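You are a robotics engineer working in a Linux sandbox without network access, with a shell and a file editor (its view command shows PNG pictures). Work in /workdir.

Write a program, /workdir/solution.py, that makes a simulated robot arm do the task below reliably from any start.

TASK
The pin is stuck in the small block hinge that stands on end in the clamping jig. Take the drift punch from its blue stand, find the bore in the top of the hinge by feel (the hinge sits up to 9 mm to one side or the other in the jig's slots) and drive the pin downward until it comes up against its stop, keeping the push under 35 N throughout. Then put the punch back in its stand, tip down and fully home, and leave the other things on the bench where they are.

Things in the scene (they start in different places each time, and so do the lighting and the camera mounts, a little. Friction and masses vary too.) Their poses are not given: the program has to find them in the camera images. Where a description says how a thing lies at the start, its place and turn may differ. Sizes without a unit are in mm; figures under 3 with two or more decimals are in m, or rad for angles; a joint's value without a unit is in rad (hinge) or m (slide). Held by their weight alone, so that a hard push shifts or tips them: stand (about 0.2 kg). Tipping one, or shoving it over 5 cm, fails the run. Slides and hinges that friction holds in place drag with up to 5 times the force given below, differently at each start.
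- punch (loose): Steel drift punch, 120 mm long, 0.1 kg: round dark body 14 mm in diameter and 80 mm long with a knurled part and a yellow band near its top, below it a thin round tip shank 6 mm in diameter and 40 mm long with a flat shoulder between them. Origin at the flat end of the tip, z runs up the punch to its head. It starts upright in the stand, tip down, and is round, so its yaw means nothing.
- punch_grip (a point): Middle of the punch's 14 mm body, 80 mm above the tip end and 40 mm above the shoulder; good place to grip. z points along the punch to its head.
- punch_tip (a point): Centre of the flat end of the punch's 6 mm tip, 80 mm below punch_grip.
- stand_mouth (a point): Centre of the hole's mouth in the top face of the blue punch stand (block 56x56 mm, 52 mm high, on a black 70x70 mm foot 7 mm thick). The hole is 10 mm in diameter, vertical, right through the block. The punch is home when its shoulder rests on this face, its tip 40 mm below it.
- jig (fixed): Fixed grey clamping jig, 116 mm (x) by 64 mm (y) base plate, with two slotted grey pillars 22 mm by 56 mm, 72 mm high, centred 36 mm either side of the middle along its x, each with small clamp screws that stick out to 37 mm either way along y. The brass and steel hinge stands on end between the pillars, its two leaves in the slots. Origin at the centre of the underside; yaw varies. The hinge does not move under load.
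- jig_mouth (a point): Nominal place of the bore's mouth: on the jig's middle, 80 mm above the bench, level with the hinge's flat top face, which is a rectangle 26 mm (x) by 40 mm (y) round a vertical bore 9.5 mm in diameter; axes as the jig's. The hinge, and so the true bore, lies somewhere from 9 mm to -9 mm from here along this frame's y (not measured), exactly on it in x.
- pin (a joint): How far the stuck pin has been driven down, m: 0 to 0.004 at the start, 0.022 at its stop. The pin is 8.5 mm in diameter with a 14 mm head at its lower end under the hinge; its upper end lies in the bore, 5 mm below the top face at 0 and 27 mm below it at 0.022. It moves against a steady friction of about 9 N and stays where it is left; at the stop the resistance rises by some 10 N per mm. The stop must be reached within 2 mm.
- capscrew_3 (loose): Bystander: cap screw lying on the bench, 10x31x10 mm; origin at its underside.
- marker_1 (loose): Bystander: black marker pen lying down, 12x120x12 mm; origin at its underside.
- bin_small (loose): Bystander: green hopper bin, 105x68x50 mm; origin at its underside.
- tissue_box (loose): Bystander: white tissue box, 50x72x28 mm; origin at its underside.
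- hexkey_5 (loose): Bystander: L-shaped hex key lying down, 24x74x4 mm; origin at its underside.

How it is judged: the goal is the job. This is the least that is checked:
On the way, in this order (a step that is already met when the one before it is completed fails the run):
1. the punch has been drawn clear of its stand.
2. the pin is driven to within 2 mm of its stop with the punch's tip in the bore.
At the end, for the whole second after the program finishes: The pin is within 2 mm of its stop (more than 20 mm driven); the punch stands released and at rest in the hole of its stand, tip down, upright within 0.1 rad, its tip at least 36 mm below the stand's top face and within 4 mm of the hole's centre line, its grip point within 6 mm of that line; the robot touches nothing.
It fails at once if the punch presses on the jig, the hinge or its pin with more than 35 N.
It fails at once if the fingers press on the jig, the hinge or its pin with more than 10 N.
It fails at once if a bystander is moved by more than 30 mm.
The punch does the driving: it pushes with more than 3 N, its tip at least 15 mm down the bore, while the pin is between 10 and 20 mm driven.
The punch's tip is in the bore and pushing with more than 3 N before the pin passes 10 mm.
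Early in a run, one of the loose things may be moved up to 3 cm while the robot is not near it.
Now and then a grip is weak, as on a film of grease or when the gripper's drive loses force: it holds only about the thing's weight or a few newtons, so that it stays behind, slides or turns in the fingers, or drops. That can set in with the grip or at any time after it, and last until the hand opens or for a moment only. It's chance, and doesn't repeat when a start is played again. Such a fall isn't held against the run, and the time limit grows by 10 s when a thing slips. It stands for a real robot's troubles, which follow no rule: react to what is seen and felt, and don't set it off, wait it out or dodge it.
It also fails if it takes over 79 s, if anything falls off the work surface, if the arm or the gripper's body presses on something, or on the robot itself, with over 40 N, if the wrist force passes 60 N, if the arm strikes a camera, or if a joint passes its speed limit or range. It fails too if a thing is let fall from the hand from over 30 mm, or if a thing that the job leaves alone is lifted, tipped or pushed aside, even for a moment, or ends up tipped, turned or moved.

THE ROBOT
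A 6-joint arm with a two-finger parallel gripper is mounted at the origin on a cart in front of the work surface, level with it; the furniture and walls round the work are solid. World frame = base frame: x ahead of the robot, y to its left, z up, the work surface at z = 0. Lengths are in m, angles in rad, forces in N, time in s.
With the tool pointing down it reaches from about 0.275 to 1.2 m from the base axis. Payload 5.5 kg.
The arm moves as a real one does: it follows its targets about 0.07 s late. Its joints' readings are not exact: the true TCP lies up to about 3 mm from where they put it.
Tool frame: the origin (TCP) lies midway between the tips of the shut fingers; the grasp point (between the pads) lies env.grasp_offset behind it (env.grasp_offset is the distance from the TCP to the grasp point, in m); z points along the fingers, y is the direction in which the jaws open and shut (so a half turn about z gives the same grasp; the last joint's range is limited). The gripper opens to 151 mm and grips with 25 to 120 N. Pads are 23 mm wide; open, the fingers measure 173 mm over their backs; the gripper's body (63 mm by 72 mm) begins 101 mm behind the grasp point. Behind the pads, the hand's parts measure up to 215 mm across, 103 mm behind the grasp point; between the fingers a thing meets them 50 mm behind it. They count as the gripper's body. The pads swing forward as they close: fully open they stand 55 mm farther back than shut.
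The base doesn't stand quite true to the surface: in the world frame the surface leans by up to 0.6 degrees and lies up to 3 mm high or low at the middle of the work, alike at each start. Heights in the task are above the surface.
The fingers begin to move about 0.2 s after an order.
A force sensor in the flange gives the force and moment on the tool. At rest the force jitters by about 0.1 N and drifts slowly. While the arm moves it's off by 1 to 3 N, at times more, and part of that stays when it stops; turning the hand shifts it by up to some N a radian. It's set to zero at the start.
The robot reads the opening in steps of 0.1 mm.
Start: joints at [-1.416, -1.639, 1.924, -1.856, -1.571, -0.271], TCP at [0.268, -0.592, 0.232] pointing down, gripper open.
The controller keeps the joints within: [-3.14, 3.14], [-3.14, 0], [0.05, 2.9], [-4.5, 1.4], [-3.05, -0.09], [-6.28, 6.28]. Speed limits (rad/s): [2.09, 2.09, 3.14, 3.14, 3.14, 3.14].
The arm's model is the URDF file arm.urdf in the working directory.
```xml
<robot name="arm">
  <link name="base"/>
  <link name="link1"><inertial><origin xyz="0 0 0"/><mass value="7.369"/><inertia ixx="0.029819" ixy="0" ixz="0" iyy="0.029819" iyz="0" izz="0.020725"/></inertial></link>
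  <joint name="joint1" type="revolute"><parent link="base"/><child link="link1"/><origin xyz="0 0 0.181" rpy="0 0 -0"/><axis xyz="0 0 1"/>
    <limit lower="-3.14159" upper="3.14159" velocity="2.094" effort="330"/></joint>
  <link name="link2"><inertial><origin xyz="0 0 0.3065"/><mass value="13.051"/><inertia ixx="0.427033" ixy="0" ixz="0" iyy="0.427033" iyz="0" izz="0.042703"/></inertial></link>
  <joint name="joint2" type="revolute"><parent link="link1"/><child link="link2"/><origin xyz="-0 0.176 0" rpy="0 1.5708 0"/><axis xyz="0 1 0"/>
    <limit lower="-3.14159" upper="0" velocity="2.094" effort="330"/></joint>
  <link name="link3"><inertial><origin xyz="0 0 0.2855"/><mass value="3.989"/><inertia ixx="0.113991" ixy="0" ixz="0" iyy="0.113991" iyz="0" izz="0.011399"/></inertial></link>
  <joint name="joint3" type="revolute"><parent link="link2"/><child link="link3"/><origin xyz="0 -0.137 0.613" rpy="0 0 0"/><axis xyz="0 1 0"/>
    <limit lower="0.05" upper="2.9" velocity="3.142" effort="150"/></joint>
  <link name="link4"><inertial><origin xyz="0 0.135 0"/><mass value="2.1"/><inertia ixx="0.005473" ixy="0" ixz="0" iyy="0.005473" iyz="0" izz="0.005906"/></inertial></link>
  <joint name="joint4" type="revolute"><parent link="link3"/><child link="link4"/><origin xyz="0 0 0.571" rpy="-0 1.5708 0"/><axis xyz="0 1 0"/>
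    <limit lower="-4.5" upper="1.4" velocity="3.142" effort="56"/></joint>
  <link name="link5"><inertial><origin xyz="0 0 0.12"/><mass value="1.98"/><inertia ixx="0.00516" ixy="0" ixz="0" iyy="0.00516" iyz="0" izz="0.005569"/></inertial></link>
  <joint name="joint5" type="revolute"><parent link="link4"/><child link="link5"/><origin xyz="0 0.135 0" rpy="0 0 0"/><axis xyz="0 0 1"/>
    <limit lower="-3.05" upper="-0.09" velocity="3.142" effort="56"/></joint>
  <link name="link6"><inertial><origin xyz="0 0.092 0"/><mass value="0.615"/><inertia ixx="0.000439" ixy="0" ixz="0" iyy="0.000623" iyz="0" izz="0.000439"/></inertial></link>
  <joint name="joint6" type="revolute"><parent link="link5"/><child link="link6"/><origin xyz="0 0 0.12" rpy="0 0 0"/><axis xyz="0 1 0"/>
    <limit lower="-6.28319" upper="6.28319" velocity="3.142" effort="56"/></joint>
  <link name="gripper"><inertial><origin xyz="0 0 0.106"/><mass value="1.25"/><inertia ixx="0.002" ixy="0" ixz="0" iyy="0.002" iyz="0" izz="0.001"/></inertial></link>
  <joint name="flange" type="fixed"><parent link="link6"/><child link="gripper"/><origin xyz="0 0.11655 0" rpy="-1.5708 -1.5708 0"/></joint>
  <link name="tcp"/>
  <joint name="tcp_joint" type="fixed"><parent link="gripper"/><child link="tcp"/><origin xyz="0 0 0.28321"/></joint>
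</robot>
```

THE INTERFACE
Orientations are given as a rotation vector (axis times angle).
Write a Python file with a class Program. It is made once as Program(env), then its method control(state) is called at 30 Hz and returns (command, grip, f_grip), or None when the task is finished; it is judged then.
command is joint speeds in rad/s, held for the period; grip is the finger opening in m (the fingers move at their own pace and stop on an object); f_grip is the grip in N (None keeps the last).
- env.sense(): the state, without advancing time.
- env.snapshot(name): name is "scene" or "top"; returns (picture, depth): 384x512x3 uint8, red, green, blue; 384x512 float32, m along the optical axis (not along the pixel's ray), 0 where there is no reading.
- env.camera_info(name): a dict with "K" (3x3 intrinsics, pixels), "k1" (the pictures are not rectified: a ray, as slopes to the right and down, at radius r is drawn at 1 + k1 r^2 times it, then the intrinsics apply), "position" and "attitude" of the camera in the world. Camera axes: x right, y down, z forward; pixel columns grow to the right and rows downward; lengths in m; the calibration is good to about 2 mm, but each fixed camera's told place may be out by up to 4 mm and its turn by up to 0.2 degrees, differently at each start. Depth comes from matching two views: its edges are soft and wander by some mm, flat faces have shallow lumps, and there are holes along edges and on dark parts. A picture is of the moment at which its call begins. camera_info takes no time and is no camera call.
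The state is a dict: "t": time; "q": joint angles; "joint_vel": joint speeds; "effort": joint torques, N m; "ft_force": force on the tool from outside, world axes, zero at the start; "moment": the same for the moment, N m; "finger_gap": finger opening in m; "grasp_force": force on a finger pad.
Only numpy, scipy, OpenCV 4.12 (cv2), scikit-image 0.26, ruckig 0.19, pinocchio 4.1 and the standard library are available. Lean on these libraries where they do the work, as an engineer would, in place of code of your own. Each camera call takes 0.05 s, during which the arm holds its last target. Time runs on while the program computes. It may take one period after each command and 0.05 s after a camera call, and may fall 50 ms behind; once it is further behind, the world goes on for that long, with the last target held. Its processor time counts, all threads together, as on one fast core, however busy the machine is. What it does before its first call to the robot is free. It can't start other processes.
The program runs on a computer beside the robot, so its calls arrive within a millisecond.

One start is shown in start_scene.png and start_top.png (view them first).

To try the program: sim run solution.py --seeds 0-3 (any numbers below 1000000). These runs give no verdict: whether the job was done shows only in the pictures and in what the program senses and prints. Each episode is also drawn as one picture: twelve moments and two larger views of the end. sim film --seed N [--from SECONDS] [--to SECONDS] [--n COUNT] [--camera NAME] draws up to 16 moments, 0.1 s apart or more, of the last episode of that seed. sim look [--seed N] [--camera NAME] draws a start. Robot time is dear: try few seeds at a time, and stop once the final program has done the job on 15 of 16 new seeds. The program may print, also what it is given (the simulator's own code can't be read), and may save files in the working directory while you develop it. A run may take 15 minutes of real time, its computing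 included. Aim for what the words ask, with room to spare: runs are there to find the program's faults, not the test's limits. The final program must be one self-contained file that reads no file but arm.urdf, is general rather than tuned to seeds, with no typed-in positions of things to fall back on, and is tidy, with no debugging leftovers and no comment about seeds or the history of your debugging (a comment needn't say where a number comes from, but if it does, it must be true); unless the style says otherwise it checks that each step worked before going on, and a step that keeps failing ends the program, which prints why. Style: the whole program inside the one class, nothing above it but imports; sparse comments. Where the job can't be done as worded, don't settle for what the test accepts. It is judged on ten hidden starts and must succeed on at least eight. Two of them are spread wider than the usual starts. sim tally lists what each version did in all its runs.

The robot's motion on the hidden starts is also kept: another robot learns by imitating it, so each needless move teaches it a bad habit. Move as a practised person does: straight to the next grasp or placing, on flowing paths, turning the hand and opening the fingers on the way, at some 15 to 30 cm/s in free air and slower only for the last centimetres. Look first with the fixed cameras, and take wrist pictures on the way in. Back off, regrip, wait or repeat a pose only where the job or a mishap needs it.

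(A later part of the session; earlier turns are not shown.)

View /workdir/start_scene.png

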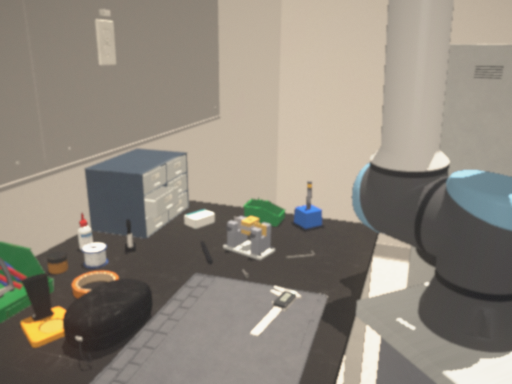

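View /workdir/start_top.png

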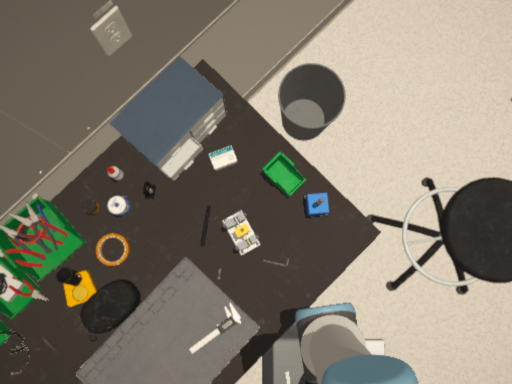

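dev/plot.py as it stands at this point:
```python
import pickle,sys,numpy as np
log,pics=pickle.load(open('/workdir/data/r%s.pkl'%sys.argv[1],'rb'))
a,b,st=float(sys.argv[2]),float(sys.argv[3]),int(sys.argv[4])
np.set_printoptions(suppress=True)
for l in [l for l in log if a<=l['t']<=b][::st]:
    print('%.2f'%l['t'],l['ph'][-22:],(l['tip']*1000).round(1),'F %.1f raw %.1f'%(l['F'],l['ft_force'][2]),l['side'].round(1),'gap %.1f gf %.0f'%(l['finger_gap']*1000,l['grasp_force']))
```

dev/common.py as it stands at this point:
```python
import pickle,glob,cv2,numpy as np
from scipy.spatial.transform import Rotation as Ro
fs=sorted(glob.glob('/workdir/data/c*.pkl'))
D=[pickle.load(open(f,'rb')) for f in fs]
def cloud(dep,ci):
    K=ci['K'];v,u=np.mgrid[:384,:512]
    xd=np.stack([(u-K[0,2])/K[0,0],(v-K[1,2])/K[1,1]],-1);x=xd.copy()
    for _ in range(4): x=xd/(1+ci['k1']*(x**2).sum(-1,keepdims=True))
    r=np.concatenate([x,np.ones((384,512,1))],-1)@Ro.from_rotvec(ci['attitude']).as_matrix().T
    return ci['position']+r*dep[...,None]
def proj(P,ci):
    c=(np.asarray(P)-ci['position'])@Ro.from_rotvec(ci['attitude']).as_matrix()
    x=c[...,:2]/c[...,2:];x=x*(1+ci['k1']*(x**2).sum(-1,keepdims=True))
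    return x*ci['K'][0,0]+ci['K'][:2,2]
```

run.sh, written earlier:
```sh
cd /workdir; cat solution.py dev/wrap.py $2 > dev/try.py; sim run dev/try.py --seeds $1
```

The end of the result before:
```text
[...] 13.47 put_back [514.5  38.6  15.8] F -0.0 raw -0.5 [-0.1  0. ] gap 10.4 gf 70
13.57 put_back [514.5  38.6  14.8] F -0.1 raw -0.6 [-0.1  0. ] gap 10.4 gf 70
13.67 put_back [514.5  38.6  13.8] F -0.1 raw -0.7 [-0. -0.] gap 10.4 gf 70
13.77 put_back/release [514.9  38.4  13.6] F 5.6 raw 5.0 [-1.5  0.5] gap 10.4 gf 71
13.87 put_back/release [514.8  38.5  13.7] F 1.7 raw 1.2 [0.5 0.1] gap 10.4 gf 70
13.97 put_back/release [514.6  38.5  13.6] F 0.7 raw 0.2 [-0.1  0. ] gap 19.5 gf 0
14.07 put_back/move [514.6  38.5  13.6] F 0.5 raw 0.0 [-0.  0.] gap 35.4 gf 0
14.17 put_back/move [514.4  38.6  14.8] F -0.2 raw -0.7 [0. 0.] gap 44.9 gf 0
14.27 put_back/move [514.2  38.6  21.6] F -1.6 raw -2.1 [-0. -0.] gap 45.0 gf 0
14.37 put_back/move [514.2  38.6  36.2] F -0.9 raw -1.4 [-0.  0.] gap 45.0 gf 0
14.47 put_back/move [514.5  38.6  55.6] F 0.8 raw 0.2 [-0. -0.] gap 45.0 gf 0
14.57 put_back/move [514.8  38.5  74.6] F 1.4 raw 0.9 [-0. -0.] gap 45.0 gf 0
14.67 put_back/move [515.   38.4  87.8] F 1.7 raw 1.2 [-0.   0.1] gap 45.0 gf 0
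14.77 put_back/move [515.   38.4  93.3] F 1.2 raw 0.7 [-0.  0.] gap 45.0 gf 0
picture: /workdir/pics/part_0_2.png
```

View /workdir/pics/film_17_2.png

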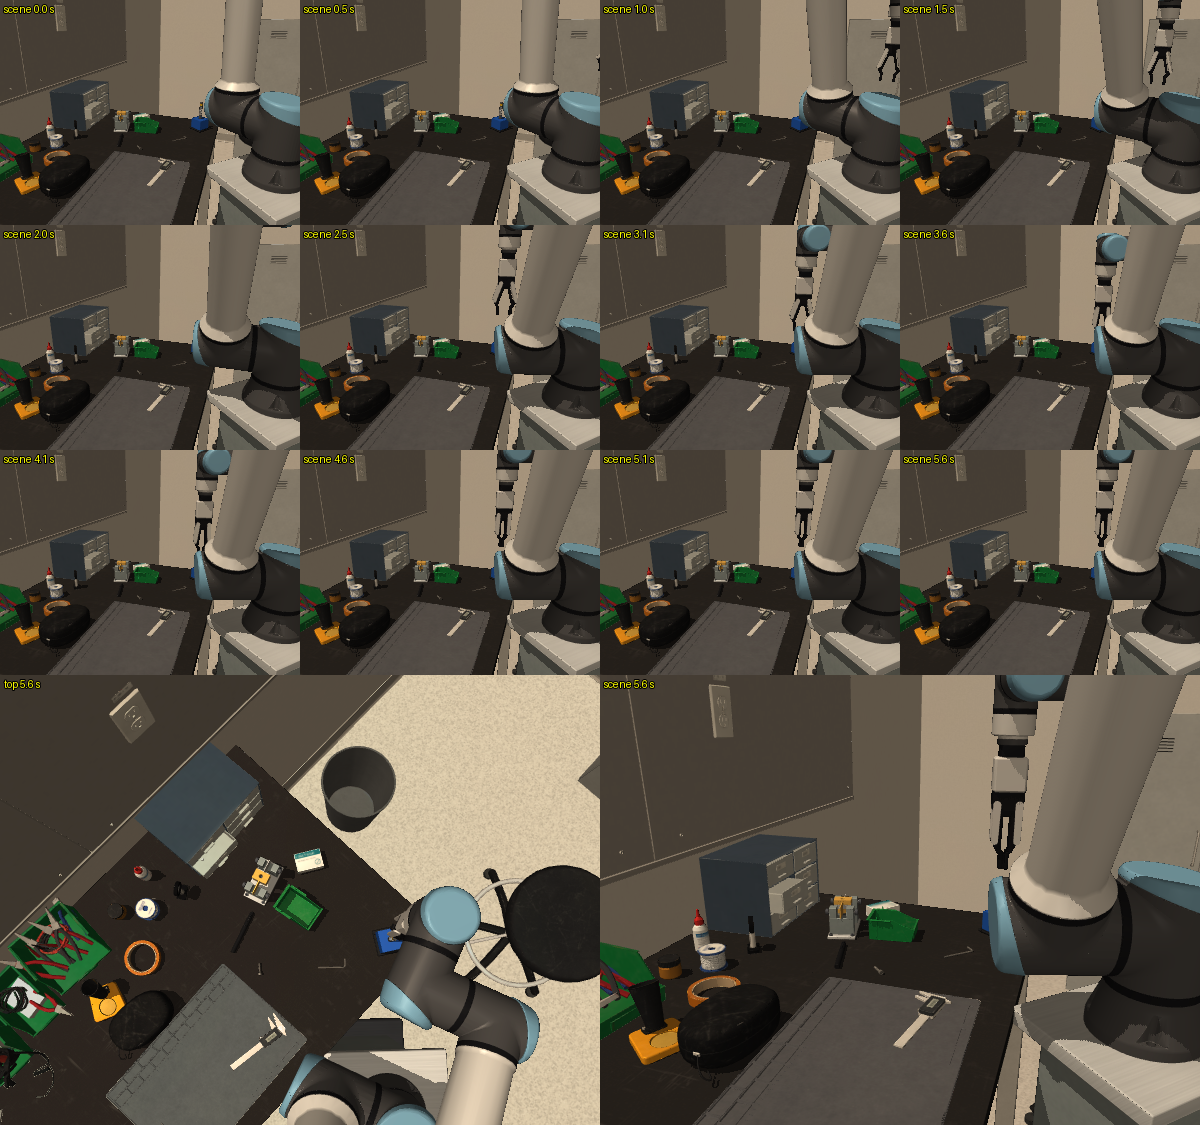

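```bash
cd /workdir; sh dev/run.sh 4-11 | grep -v drawn;  sh dev/run.sh 12-17 | grep -v drawn
```

```text
seed 4: ran (16.13 s)
  peaks (forces smoothed over 0.04 s; joint_speed as a share of its limit): {'wrist_N': 20.65, 'joint_speed': 0.32}
  printed:
      stand 0.0 True [474.7 -38.3  51.1]
      stand 2.3 True [474.9 -37.3  51.1]
      sight 5.5 [-0.3 -0.5  0. ]
      enter 5.5 +1.4s [547. 243.  77.] moved [0. 0. 0.]
      push 2.4s med 11.8 end 20.6 depth 26.3 side 3.7
      enter 10.9 +1.4s [475. -38.  51.] moved [0. 0. 0.]
    Pin driven to its stop, punch back in its stand.
    /workdir/data/r65593.pkl
seed 5: ran (16.27 s)
  peaks (forces smoothed over 0.04 s; joint_speed as a share of its limit): {'wrist_N': 21.82, 'joint_speed': 0.35}
  printed:
      stand 0.0 True [447.9  24.8  50.2]
      stand 2.4 True [446.8  25.2  50.2]
      sight 5.6 [0.7 1.6 0. ]
      enter 5.6 +1.4s [488. 298.  77.] moved [0. 0. 0.]
      push 2.5s med 12.0 end 21.8 depth 26.4 side 3.9
      enter 11.1 +1.4s [447.  26.  50.] moved [0. 0. 0.]
    Pin driven to its stop, punch back in its stand.
    /workdir/data/r57399.pkl
seed 6: ran (15.97 s)
  peaks (forces smoothed over 0.04 s; joint_speed as a share of its limit): {'wrist_N': 23.14, 'joint_speed': 0.34}
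  printed:
      stand 0.0 True [459.4   1.4  54.5]
      stand 2.4 True [459.4   1.8  54.5]
      sight 5.2 [1.2 2.1 0. ]
      enter 5.2 +1.5s [440. 199.  81.] moved [0.1 0.1 0.3]
      push 2.7s med 12.4 end 23.4 depth 27.1 side 3.4
      enter 10.8 +1.4s [460.   3.  54.] moved [0. 0. 0.]
    Pin driven to its stop, punch back in its stand.
    /workdir/data/r30949.pkl
seed 7: ran (15.63 s)
  peaks (forces smoothed over 0.04 s; joint_speed as a share of its limit): {'wrist_N': 20.63, 'joint_speed': 0.38}
  printed:
      stand 0.0 True [434.4 107.7  55.7]
      stand 2.7 True [433.  110.6  55.7]
      sight 5.5 [1.1 2.4 0. ]
      enter 5.5 +1.4s [523. 238.  83.] moved [0. 0. 0.]
      push 2.4s med 11.2 end 19.3 depth 26.7 side 3.0
      enter 10.4 +1.4s [434. 112.  56.] moved [0. 0. 0.]
    Pin driven to its stop, punch back in its stand.
    /workdir/data/r43951.pkl
seed 8: ran (15.57 s)
  peaks (forces smoothed over 0.04 s; joint_speed as a share of its limit): {'wrist_N': 22.96, 'joint_speed': 0.33}
  printed:
      stand 0.0 True [497.   73.6  55. ]
      stand 2.6 True [496.1  74.   55. ]
      sight 5.3 [-0. -0.  0.]
      enter 5.3 +1.4s [461. 203.  83.] moved [0. 0. 0.]
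      push 2.5s med 11.5 end 21.6 depth 27.4 side 3.7
      enter 10.4 +1.4s [496.  74.  55.] moved [0. 0. 0.]
    Pin driven to its stop, punch back in its stand.
    /workdir/data/r30207.pkl
seed 9: ran (16.13 s)
  peaks (forces smoothed over 0.04 s; joint_speed as a share of its limit): {'wrist_N': 20.42, 'joint_speed': 0.37}
  printed:
      stand 0.0 True [440.8  72.7  52.7]
      stand 2.6 True [439.8  73.3  52.7]
      sight 5.6 [1.9 4.5 0. ]
      enter 5.6 +1.4s [558. 293.  79.] moved [0. 0. 0.]
      push 2.4s med 12.2 end 20.6 depth 25.9 side 3.9
      enter 10.9 +1.4s [441.  77.  53.] moved [0. 0. 0.]
    Pin driven to its stop, punch back in its stand.
    /workdir/data/r38013.pkl
seed 10: ran (16.3 s)
  peaks (forces smoothed over 0.04 s; joint_speed as a share of its limit): {'wrist_N': 23.5, 'joint_speed': 0.33}
  printed:
      stand 0.0 True [512.3  85.8  51.5]
      stand 2.7 True [509.2  87.4  51.5]
      sight 5.5 [1.2 2.8 0. ]
      enter 5.5 +1.7s [566. 252.  79.] moved [-1.   0.3  0.3]
      push 2.7s med 12.4 end 23.3 depth 27.3 side 3.7
      enter 11.1 +1.4s [510.  89.  52.] moved [0. 0. 0.]
    Pin driven to its stop, punch back in its stand.
    /workdir/data/r96844.pkl
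seed 11: ran (15.33 s)
  peaks (forces smoothed over 0.04 s; joint_speed as a share of its limit): {'wrist_N': 21.71, 'joint_speed': 0.36}
  printed:
      stand 0.0 True [450.4  73.3  53.2]
      stand 2.6 True [450.   73.8  53.2]
      sight 5.2 [-1.1 -2.   0. ]
      enter 5.2 +1.4s [484. 195.  80.] moved [0. 0. 0.]
      push 2.4s med 11.5 end 20.8 depth 26.7 side 2.7
      enter 10.1 +1.4s [449.  73.  53.] moved [0. 0. 0.]
    Pin driven to its stop, punch back in its stand.
    /workdir/data/r68495.pkl
8 run
seed 12: ran (16.43 s)
  peaks (forces smoothed over 0.04 s; joint_speed as a share of its limit): {'wrist_N': 22.41, 'joint_speed': 0.31}
  printed:
      stand 0.0 True [552.3  72.6  54.4]
      stand 2.7 True [550.1  73.8  54.4]
      sight 5.7 [ 0.9  2.1 -6.5]
      enter 5.7 +1.4s [502. 289.  82.] moved [0. 0. 0.]
      push 2.7s med 12.4 end 22.9 depth 28.4 side 3.0
      enter 11.1 +1.4s [551.  75.  54.] moved [0. 0. 0.]
    Pin driven to its stop, punch back in its stand.
    /workdir/data/r85552.pkl
seed 13: ran (16.5 s)
  peaks (forces smoothed over 0.04 s; joint_speed as a share of its limit): {'wrist_N': 22.44, 'joint_speed': 0.31}
  printed:
      stand 0.0 True [539.3  65.5  56.2]
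      stand 2.7 True [537.8  66.9  56.1]
      sight 5.8 [1.  2.6 0. ]
      enter 5.8 +1.4s [562. 342.  83.] moved [0. 0. 0.]
      push 2.5s med 12.1 end 22.7 depth 26.5 side 3.7
      enter 11.3 +1.4s [538.  68.  56.] moved [0. 0. 0.]
    Pin driven to its stop, punch back in its stand.
    /workdir/data/r12610.pkl
seed 14: ran (15.63 s)
  peaks (forces smoothed over 0.04 s; joint_speed as a share of its limit): {'wrist_N': 21.24, 'joint_speed': 0.35}
  printed:
      stand 0.0 True [428.9  -4.5  55.3]
      stand 2.3 True [429.   -3.8  55.3]
      sight 5.2 [2.7 5.1 0. ]
      enter 5.2 +1.4s [546. 182.  82.] moved [0. 0. 0.]
      push 2.4s med 11.5 end 20.3 depth 26.0 side 2.7
      enter 10.4 +1.4s [431.   0.  55.] moved [0. 0. 0.]
    Pin driven to its stop, punch back in its stand.
    /workdir/data/r99253.pkl
seed 15: ran (16.03 s)
  peaks (forces smoothed over 0.04 s; joint_speed as a share of its limit): {'wrist_N': 22.09, 'joint_speed': 0.31}
  printed:
      stand 0.0 True [545.6  67.2  55.1]
      stand 2.7 True [545.5  67.5  55.1]
      sight 5.5 [0.8 1.8 0. ]
      enter 5.5 +1.4s [567. 266.  82.] moved [0. 0. 0.]
      push 2.5s med 11.8 end 22.2 depth 27.1 side 2.8
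      enter 10.8 +1.4s [546.  68.  55.] moved [0. 0. 0.]
    Pin driven to its stop, punch back in its stand.
    /workdir/data/r40389.pkl
seed 16: ran (15.73 s)
  peaks (forces smoothed over 0.04 s; joint_speed as a share of its limit): {'wrist_N': 20.73, 'joint_speed': 0.38}
  printed:
      stand 0.0 True [429.4 115.2  50.8]
      stand 2.7 True [429.7 116.2  50.8]
      sight 5.5 [-0.6 -1.4  0. ]
      enter 5.5 +1.4s [487. 263.  78.] moved [0. 0. 0.]
      push 2.5s med 12.0 end 20.8 depth 26.3 side 3.8
      enter 10.5 +1.4s [429. 116.  51.] moved [0. 0. 0.]
    Pin driven to its stop, punch back in its stand.
    /workdir/data/r4207.pkl
seed 17: ran (16.2 s)
  peaks (forces smoothed over 0.04 s; joint_speed as a share of its limit): {'wrist_N': 22.87, 'joint_speed': 0.33}
  printed:
      stand 0.0 True [474.2 -17.6  52. ]
      stand 2.3 True [473.5 -16.   52. ]
      sight 5.5 [1.  2.3 0. ]
      enter 5.5 +1.4s [500. 258.  79.] moved [0. 0. 0.]
      push 2.5s med 12.0 end 23.1 depth 26.8 side 3.2
      enter 11.0 +1.4s [474. -15.  52.] moved [0. 0. 0.]
    Pin driven to its stop, punch back in its stand.
    /workdir/data/r66344.pkl
6 run
```

```bash
cd /workdir; python dev/plot.py 85552 3.9 5.9 1; python dev/plot.py 96844 6.4 7.4 1; cat > dev/v5.py <<'E'
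from common import *
import sys
rows=[]
for r in sys.argv[1:]:
    log,pics=pickle.load(open('data/r%s.pkl'%r,'rb'));t=[]
    for tt,n,(im,dep),ci,tcp in pics:
        if n=='top':
            u,v=proj(log[3]['stand'],ci).astype(int);t.append(cv2.resize(im[v-30:v+30,u-30:u+30,::-1],None,fx=5,fy=5,interpolation=0))
        elif tt>1:
            u,v=proj(tcp,ci).astype(int);t.append(cv2.resize(im[v-30:v+30,u-30:u+30,::-1],None,fx=5,fy=5,interpolation=0))
    rows.append(np.vstack(t[:3]))
cv2.imwrite('pics/a.png',np.hstack(rows))
E
python dev/v5.py 85552 96844 43951 96635 66344 99253
```

View /workdir/pics/a.png

```text
3.92 take_from_stand/close [0. 0. 0.] F -0.4 raw -0.4 [0.  0.1] gap 36.0 gf 0
3.95 take_from_stand/close [0. 0. 0.] F -0.0 raw -0.0 [0.1 0. ] gap 30.7 gf 0
3.98 take_from_stand/close [0. 0. 0.] F 0.1 raw 0.1 [0.1 0. ] gap 25.3 gf 0
4.02 take_from_stand/close [0. 0. 0.] F 0.2 raw 0.2 [0.  0.1] gap 20.0 gf 0
4.05 take_from_stand/close [0. 0. 0.] F 0.1 raw 0.1 [0.2 0.4] gap 14.7 gf 0
4.08 drive_pin/move [550.3  73.6  14.5] F 16.5 raw 16.5 [-5.2 -1.2] gap 10.7 gf 66
4.12 drive_pin/move [550.5  73.6  14.8] F 6.8 raw 6.8 [-2.9 -0.6] gap 10.5 gf 69
4.15 drive_pin/move [550.5  73.6  14.8] F 6.3 raw 6.3 [-2.4 -0.7] gap 10.5 gf 69
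4.18 drive_pin/move [550.4  73.6  14.9] F 3.1 raw 3.1 [-1.3 -0.9] gap 10.5 gf 70
4.22 drive_pin/move [550.2  73.7  15.1] F -1.9 raw -1.9 [-0.1 -0.3] gap 10.4 gf 70
4.25 drive_pin/move [550.   73.7  15.7] F -2.4 raw -2.4 [-0.   0.1] gap 10.4 gf 70
4.28 drive_pin/move [549.8  73.8  17. ] F -2.8 raw -2.8 [-0.1  0. ] gap 10.4 gf 70
4.32 drive_pin/move [549.7  73.8  19.2] F -3.5 raw -3.5 [-0.  0.] gap 10.4 gf 70
4.35 drive_pin/move [549.7  73.8  22.4] F -3.6 raw -3.6 [0.  0.1] gap 10.4 gf 70
4.38 drive_pin/move [549.6  73.8  26.4] F -2.9 raw -2.9 [0.  0.1] gap 10.4 gf 70
4.42 drive_pin/move [549.6  73.8  31.3] F -2.7 raw -2.7 [0.1 0.1] gap 10.4 gf 70
4.45 drive_pin/move [549.7  73.8  36.9] F -1.6 raw -1.6 [-0.   0.1] gap 10.4 gf 70
4.48 drive_pin/move [549.8  73.8  43.1] F -1.9 raw -1.9 [-0.  -0.1] gap 10.4 gf 70
4.52 drive_pin/move [549.9  73.7  49.7] F -0.9 raw -0.9 [0.1 0. ] gap 10.4 gf 70
4.55 drive_pin/move [550.   73.7  56.4] F -1.0 raw -1.0 [0.  0.1] gap 10.4 gf 70
4.58 drive_pin/move [550.1  73.7  63.1] F -1.3 raw -1.3 [0. 0.] gap 10.4 gf 70
4.62 drive_pin/move [550.2  73.7  69.9] F -1.2 raw -1.2 [0. 0.] gap 10.4 gf 70
4.65 drive_pin/move [550.2  73.7  76.6] F -1.6 raw -1.6 [ 0.  -0.1] gap 10.4 gf 70
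4.68 drive_pin/move [550.2  73.9  83.2] F -0.9 raw -0.9 [ 0.  -0.2] gap 10.4 gf 70
4.72 drive_pin/move [550.1  74.2  89.8] F -1.5 raw -1.5 [-0.  -0.4] gap 10.4 gf 70
4.75 drive_pin/move [550.   75.   96.2] F -0.9 raw -0.9 [ 0.1 -0.7] gap 10.4 gf 70
4.78 drive_pin/move [549.8  76.4 102.2] F -0.3 raw -0.3 [ 0.1 -0.8] gap 10.4 gf 70
4.82 drive_pin/move [549.4  78.6 107.5] F 0.0 raw 0.0 [ 0.2 -0.7] gap 10.4 gf 70
4.85 drive_pin/move [548.8  81.7 112. ] F 0.7 raw 0.7 [ 0.2 -0.8] gap 10.4 gf 70
4.88 drive_pin/move [548.   85.7 115.6] F 0.5 raw 0.5 [ 0.2 -0.8] gap 10.4 gf 70
4.92 drive_pin/move [546.9  90.5 118.3] F 0.4 raw 0.4 [ 0.2 -0.8] gap 10.4 gf 70
4.95 drive_pin/move [545.7  96.2 120.2] F 0.8 raw 0.8 [ 0.2 -0.8] gap 10.4 gf 70
4.98 drive_pin/move [544.2 102.8 121.3] F -0.5 raw -0.5 [ 0.  -0.8] gap 10.4 gf 70
5.02 drive_pin/move [542.5 110.3 121.7] F -0.1 raw -0.1 [ 0.2 -0.7] gap 10.4 gf 70
5.05 drive_pin/move [540.5 118.5 121.9] F -0.2 raw -0.2 [ 0.1 -0.5] gap 12.7 gf 23
5.08 drive_pin/move [538.5 127.4 121.8] F -1.8 raw -1.8 [ 0.  -0.4] gap 13.3 gf 10
5.12 drive_pin/move [536.3 136.8 121.8] F -0.7 raw -0.7 [ 0.  -0.1] gap 13.5 gf 8
5.15 drive_pin/move [534.1 146.4 121.7] F -0.5 raw -0.5 [-0.  -0.1] gap 13.5 gf 7
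5.18 drive_pin/move [531.9 156.2 121.7] F -1.1 raw -1.1 [-0.   0.1] gap 11.5 gf 42
5.22 drive_pin/move [529.6 166.  121.6] F -1.1 raw -1.1 [0.  0.1] gap 10.3 gf 72
5.25 drive_pin/move [527.4 175.8 121.6] F -0.7 raw -0.7 [-0.   0.1] gap 10.3 gf 72
5.28 drive_pin/move [525.2 185.5 121.6] F -0.7 raw -0.7 [-0.   0.1] gap 10.3 gf 72
5.32 drive_pin/move [523.  195.3 121.6] F -1.0 raw -1.0 [-0.   0.1] gap 10.3 gf 72
5.35 drive_pin/move [520.9 205.1 121.6] F -0.9 raw -0.9 [-0.   0.2] gap 10.3 gf 72
5.38 drive_pin/move [518.7 214.8 121.6] F -1.1 raw -1.1 [-0.   0.2] gap 10.3 gf 72
5.42 drive_pin/move [516.5 224.5 121.6] F -1.4 raw -1.4 [-0.   0.3] gap 10.3 gf 72
5.45 drive_pin/move [514.4 233.8 121.6] F -2.0 raw -2.0 [-0.1  0.6] gap 10.3 gf 72
5.48 drive_pin/move [512.4 242.8 121.6] F -0.8 raw -0.8 [-0.1  0.8] gap 10.3 gf 72
5.52 drive_pin/move [510.5 251.1 121.6] F -0.4 raw -0.4 [-0.1  1. ] gap 10.3 gf 72
5.55 drive_pin/move [508.8 258.6 121.6] F -0.8 raw -0.8 [-0.2  1. ] gap 10.3 gf 72
5.58 drive_pin/move [507.3 265.3 121.6] F -1.6 raw -1.6 [-0.2  1. ] gap 10.3 gf 72
5.62 drive_pin/move [505.9 271.1 121.6] F -1.8 raw -1.8 [-0.1  1. ] gap 10.3 gf 72
5.65 e_pin/enter/enter/move [505.8 278.2 115.2] F -1.9 raw -1.9 [-0.2  1. ] gap 10.3 gf 72
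5.73 e_pin/enter/enter/move [504.2 285.2 115.1] F -1.5 raw -1.5 [-0.1 -0. ] gap 10.3 gf 72
5.77 e_pin/enter/enter/move [503.9 286.5 115.1] F -0.9 raw -0.9 [ 0.1 -0.1] gap 10.3 gf 72
5.80 e_pin/enter/enter/move [503.6 288.  115. ] F -0.3 raw -0.3 [-0.   0.5] gap 10.3 gf 72
5.83 e_pin/enter/enter/move [503.3 289.3 114.6] F 0.2 raw 0.2 [-0.1  0.7] gap 10.3 gf 72
5.87 e_pin/enter/enter/move [503.2 290.1 113.9] F 0.7 raw 0.7 [-0.1  0.6] gap 10.3 gf 72
5.90 e_pin/enter/enter/move [503.2 290.4 112.5] F 0.1 raw 0.1 [0.  0.4] gap 10.3 gf 72
6.40 drive_pin/enter/enter [566.1 251.6  80.8] F 0.2 raw -0.5 [-0.1 -0. ] gap 10.4 gf 70
6.43 drive_pin/enter/enter [566.1 251.6  80.5] F 0.4 raw -0.2 [-0. -0.] gap 10.4 gf 70
6.47 drive_pin/enter/enter [566.1 251.6  80.2] F 0.6 raw -0.1 [-0.1  0. ] gap 10.4 gf 70
6.50 drive_pin/enter/enter [566.1 251.6  79.8] F 0.7 raw -0.0 [-0. -0.] gap 10.4 gf 70
6.53 drive_pin/enter/enter [566.1 251.6  79.5] F 1.6 raw 1.0 [-0.3 -0. ] gap 10.4 gf 70
6.57 drive_pin/enter/enter [566.2 251.6  79.3] F 5.1 raw 4.4 [-1.  -0.6] gap 10.4 gf 70
6.60 drive_pin/enter/enter [566.3 251.6  79.1] F 7.2 raw 6.5 [-1.6 -1. ] gap 10.4 gf 71
6.63 drive_pin/enter/enter [566.4 251.8  79.2] F 3.9 raw 3.3 [-0.8 -0.6] gap 10.4 gf 71
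6.67 drive_pin/enter/enter [566.3 252.   79.3] F 2.9 raw 2.2 [ 0.1 -0.5] gap 10.4 gf 70
6.70 drive_pin/enter/enter [566.1 252.1  79.4] F 2.5 raw 1.8 [0.5 0. ] gap 10.4 gf 70
6.73 drive_pin/enter/enter [565.8 252.1  79.4] F 1.7 raw 1.0 [0.3 0.3] gap 10.4 gf 70
6.77 drive_pin/enter/enter [565.4 251.9  79.3] F 1.0 raw 0.4 [-0.2 -0. ] gap 10.4 gf 70
6.80 drive_pin/enter/enter [565.3 251.8  79.2] F 0.2 raw -0.5 [-0.3  0. ] gap 10.4 gf 70
6.83 drive_pin/enter/enter [565.3 251.9  79. ] F 0.1 raw -0.6 [-0.2  0.2] gap 10.4 gf 70
6.87 drive_pin/enter/enter [565.3 251.9  78.8] F 0.2 raw -0.5 [-0.2  0.1] gap 10.4 gf 70
6.90 drive_pin/enter/enter [565.3 251.9  78.5] F 0.2 raw -0.4 [-0.2  0.1] gap 10.4 gf 70
6.93 drive_pin/enter/enter [565.3 251.9  78.3] F 0.2 raw -0.4 [-0.2  0.1] gap 10.4 gf 70
6.97 drive_pin/enter/enter [565.2 251.9  78.1] F 0.0 raw -0.6 [-0.2  0.1] gap 10.4 gf 70
7.00 drive_pin/enter/enter [565.2 251.9  77.9] F 0.2 raw -0.4 [-0.1  0.1] gap 10.4 gf 70
7.03 drive_pin/enter/enter [565.2 251.8  77.7] F 0.1 raw -0.6 [-0.1  0. ] gap 10.4 gf 70
7.07 drive_pin/enter/enter [565.2 251.8  77.5] F 0.0 raw -0.6 [-0.1  0. ] gap 10.4 gf 70
7.10 drive_pin/enter/enter [565.2 251.8  77.3] F -0.2 raw -0.9 [-0.1  0. ] gap 10.4 gf 70
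7.13 drive_pin/push/push [565.1 251.8  77.1] F 0.1 raw -0.6 [-0.1  0. ] gap 10.4 gf 70
7.17 drive_pin/push/push [565.1 251.8  76.9] F -0.2 raw -0.8 [-0.1  0. ] gap 10.4 gf 70
7.20 drive_pin/push/push [565.1 251.8  76.7] F -0.1 raw -0.8 [-0.  0.] gap 10.4 gf 70
7.23 drive_pin/push/push [565.1 251.8  76.3] F 0.1 raw -0.5 [-0.1  0. ] gap 10.4 gf 70
7.27 drive_pin/push/push [565.1 251.8  75.9] F 0.3 raw -0.3 [-0.1  0. ] gap 10.4 gf 70
7.30 drive_pin/push/push [565.1 251.8  75.5] F 0.3 raw -0.4 [-0.1  0. ] gap 10.4 gf 70
7.33 drive_pin/push/push [565.1 251.8  75.1] F 0.6 raw -0.1 [-0.1 -0. ] gap 10.4 gf 70
7.37 drive_pin/push/push [565.1 251.8  74.7] F 0.5 raw -0.2 [-0.1 -0. ] gap 10.4 gf 70
7.40 drive_pin/push/push [565.1 251.8  74.3] F 0.7 raw 0.1 [-0.1 -0. ] gap 10.4 gf 70
```

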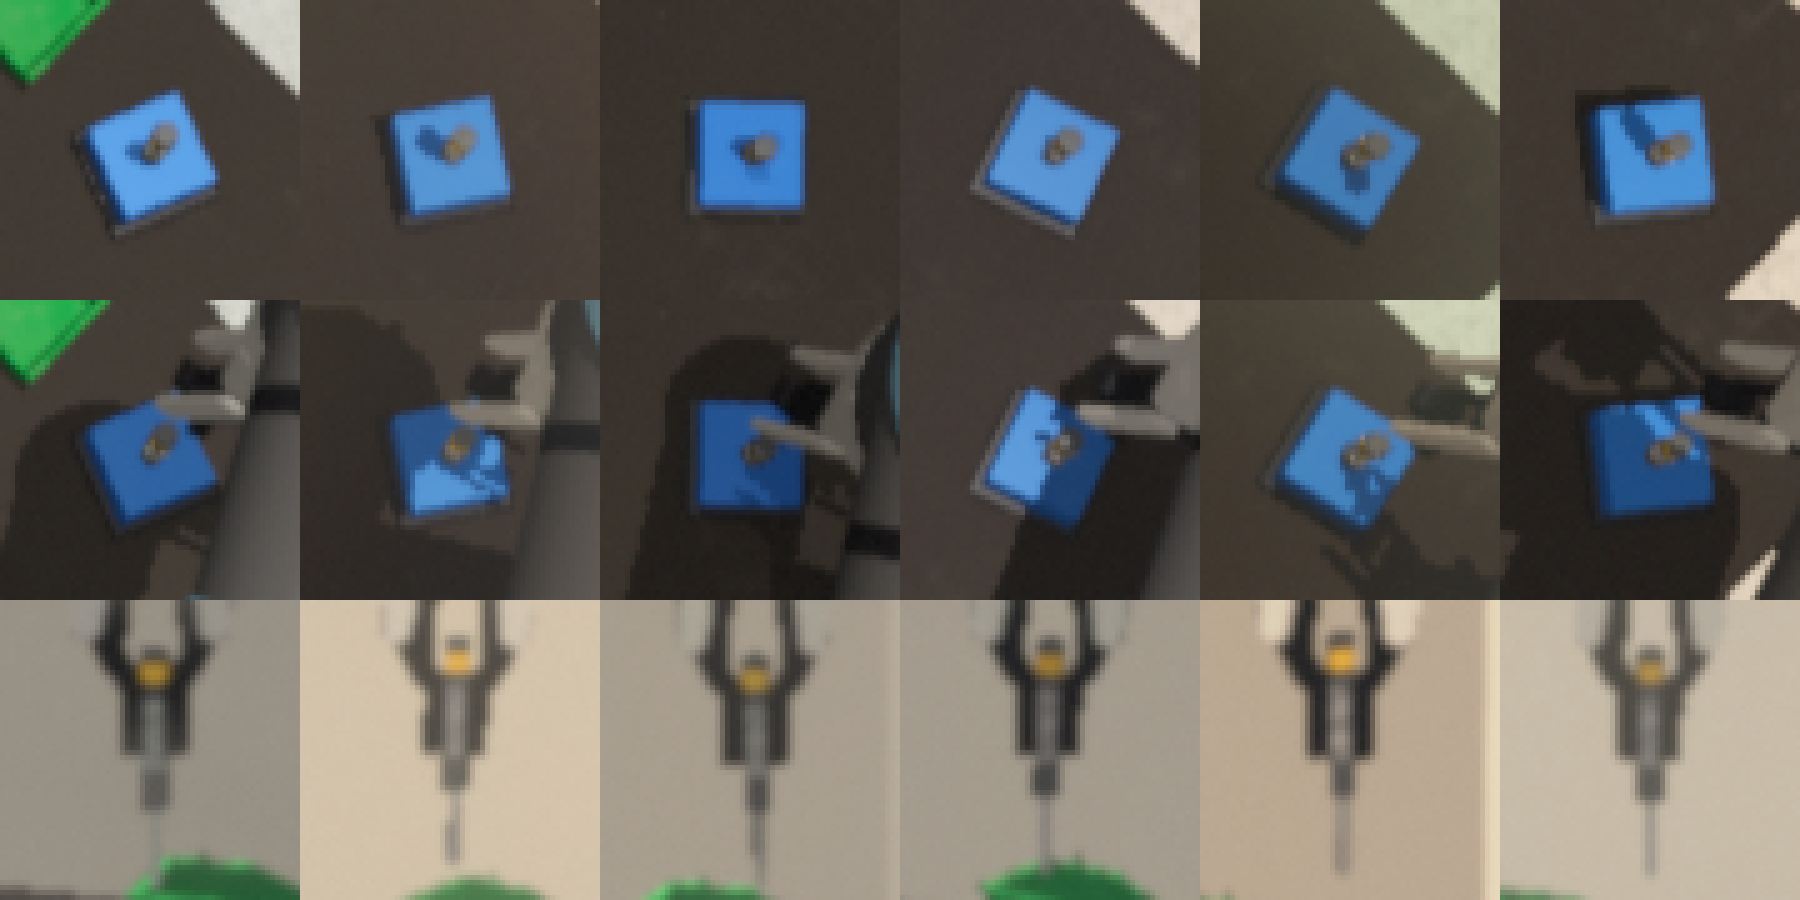

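```bash
cd /workdir; cat > dev/drop.py <<'E'
_W = Program
class Program(_W):
    def job(s):
        s.survey(); start=s.goal.copy()
        yield from s.take_from_stand()
        rise=s.tip_now(); rise[2]=s.bore[2]+.04
        yield from s.move(s.pose_for(rise),speed=.2,blend=.05)
        d=np.linalg.norm((s.bore-s.stand)[:2])
        yield from s.move(s.pose_for(s.bore+.04*s.UP),blend=d*.9)
        s.holding=False; s.grip=.0145
        yield from s.move(s.goal)
        yield from s.move(np.r_[.38,-.25,.22,s.goal[3:]])
        s.top.look(); s.side.look()
E
sh dev/run.sh 0,3,5,9 dev/drop.py | grep -v drawn
```

```text
seed 0: ran (9.68 s)
  peaks (forces smoothed over 0.04 s; joint_speed as a share of its limit): {'wrist_N': 8.47, 'joint_speed': 0.35}
  printed:
      stand 0.0 True [514.1  36.3  53.1]
      stand 2.5 True [513.8  36.6  53.1]
    /workdir/data/r85907.pkl
seed 3: ran (9.42 s)
  peaks (forces smoothed over 0.04 s; joint_speed as a share of its limit): {'wrist_N': 6.86, 'joint_speed': 0.34}
  printed:
      stand 0.0 True [509.1  33.6  53.1]
      stand 2.5 True [508.1  35.3  53.1]
    /workdir/data/r96635.pkl
seed 5: ran (9.55 s)
  peaks (forces smoothed over 0.04 s; joint_speed as a share of its limit): {'wrist_N': 8.56, 'joint_speed': 0.35}
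  printed:
      stand 0.0 True [447.9  24.8  50.2]
      stand 2.4 True [446.8  25.2  50.2]
    /workdir/data/r57399.pkl
seed 9: ran (9.65 s)
  peaks (forces smoothed over 0.04 s; joint_speed as a share of its limit): {'wrist_N': 9.96, 'joint_speed': 0.37}
  printed:
      stand 0.0 True [440.8  72.7  52.7]
      stand 2.6 True [439.8  73.3  52.7]
    /workdir/data/r38013.pkl
4 run
```

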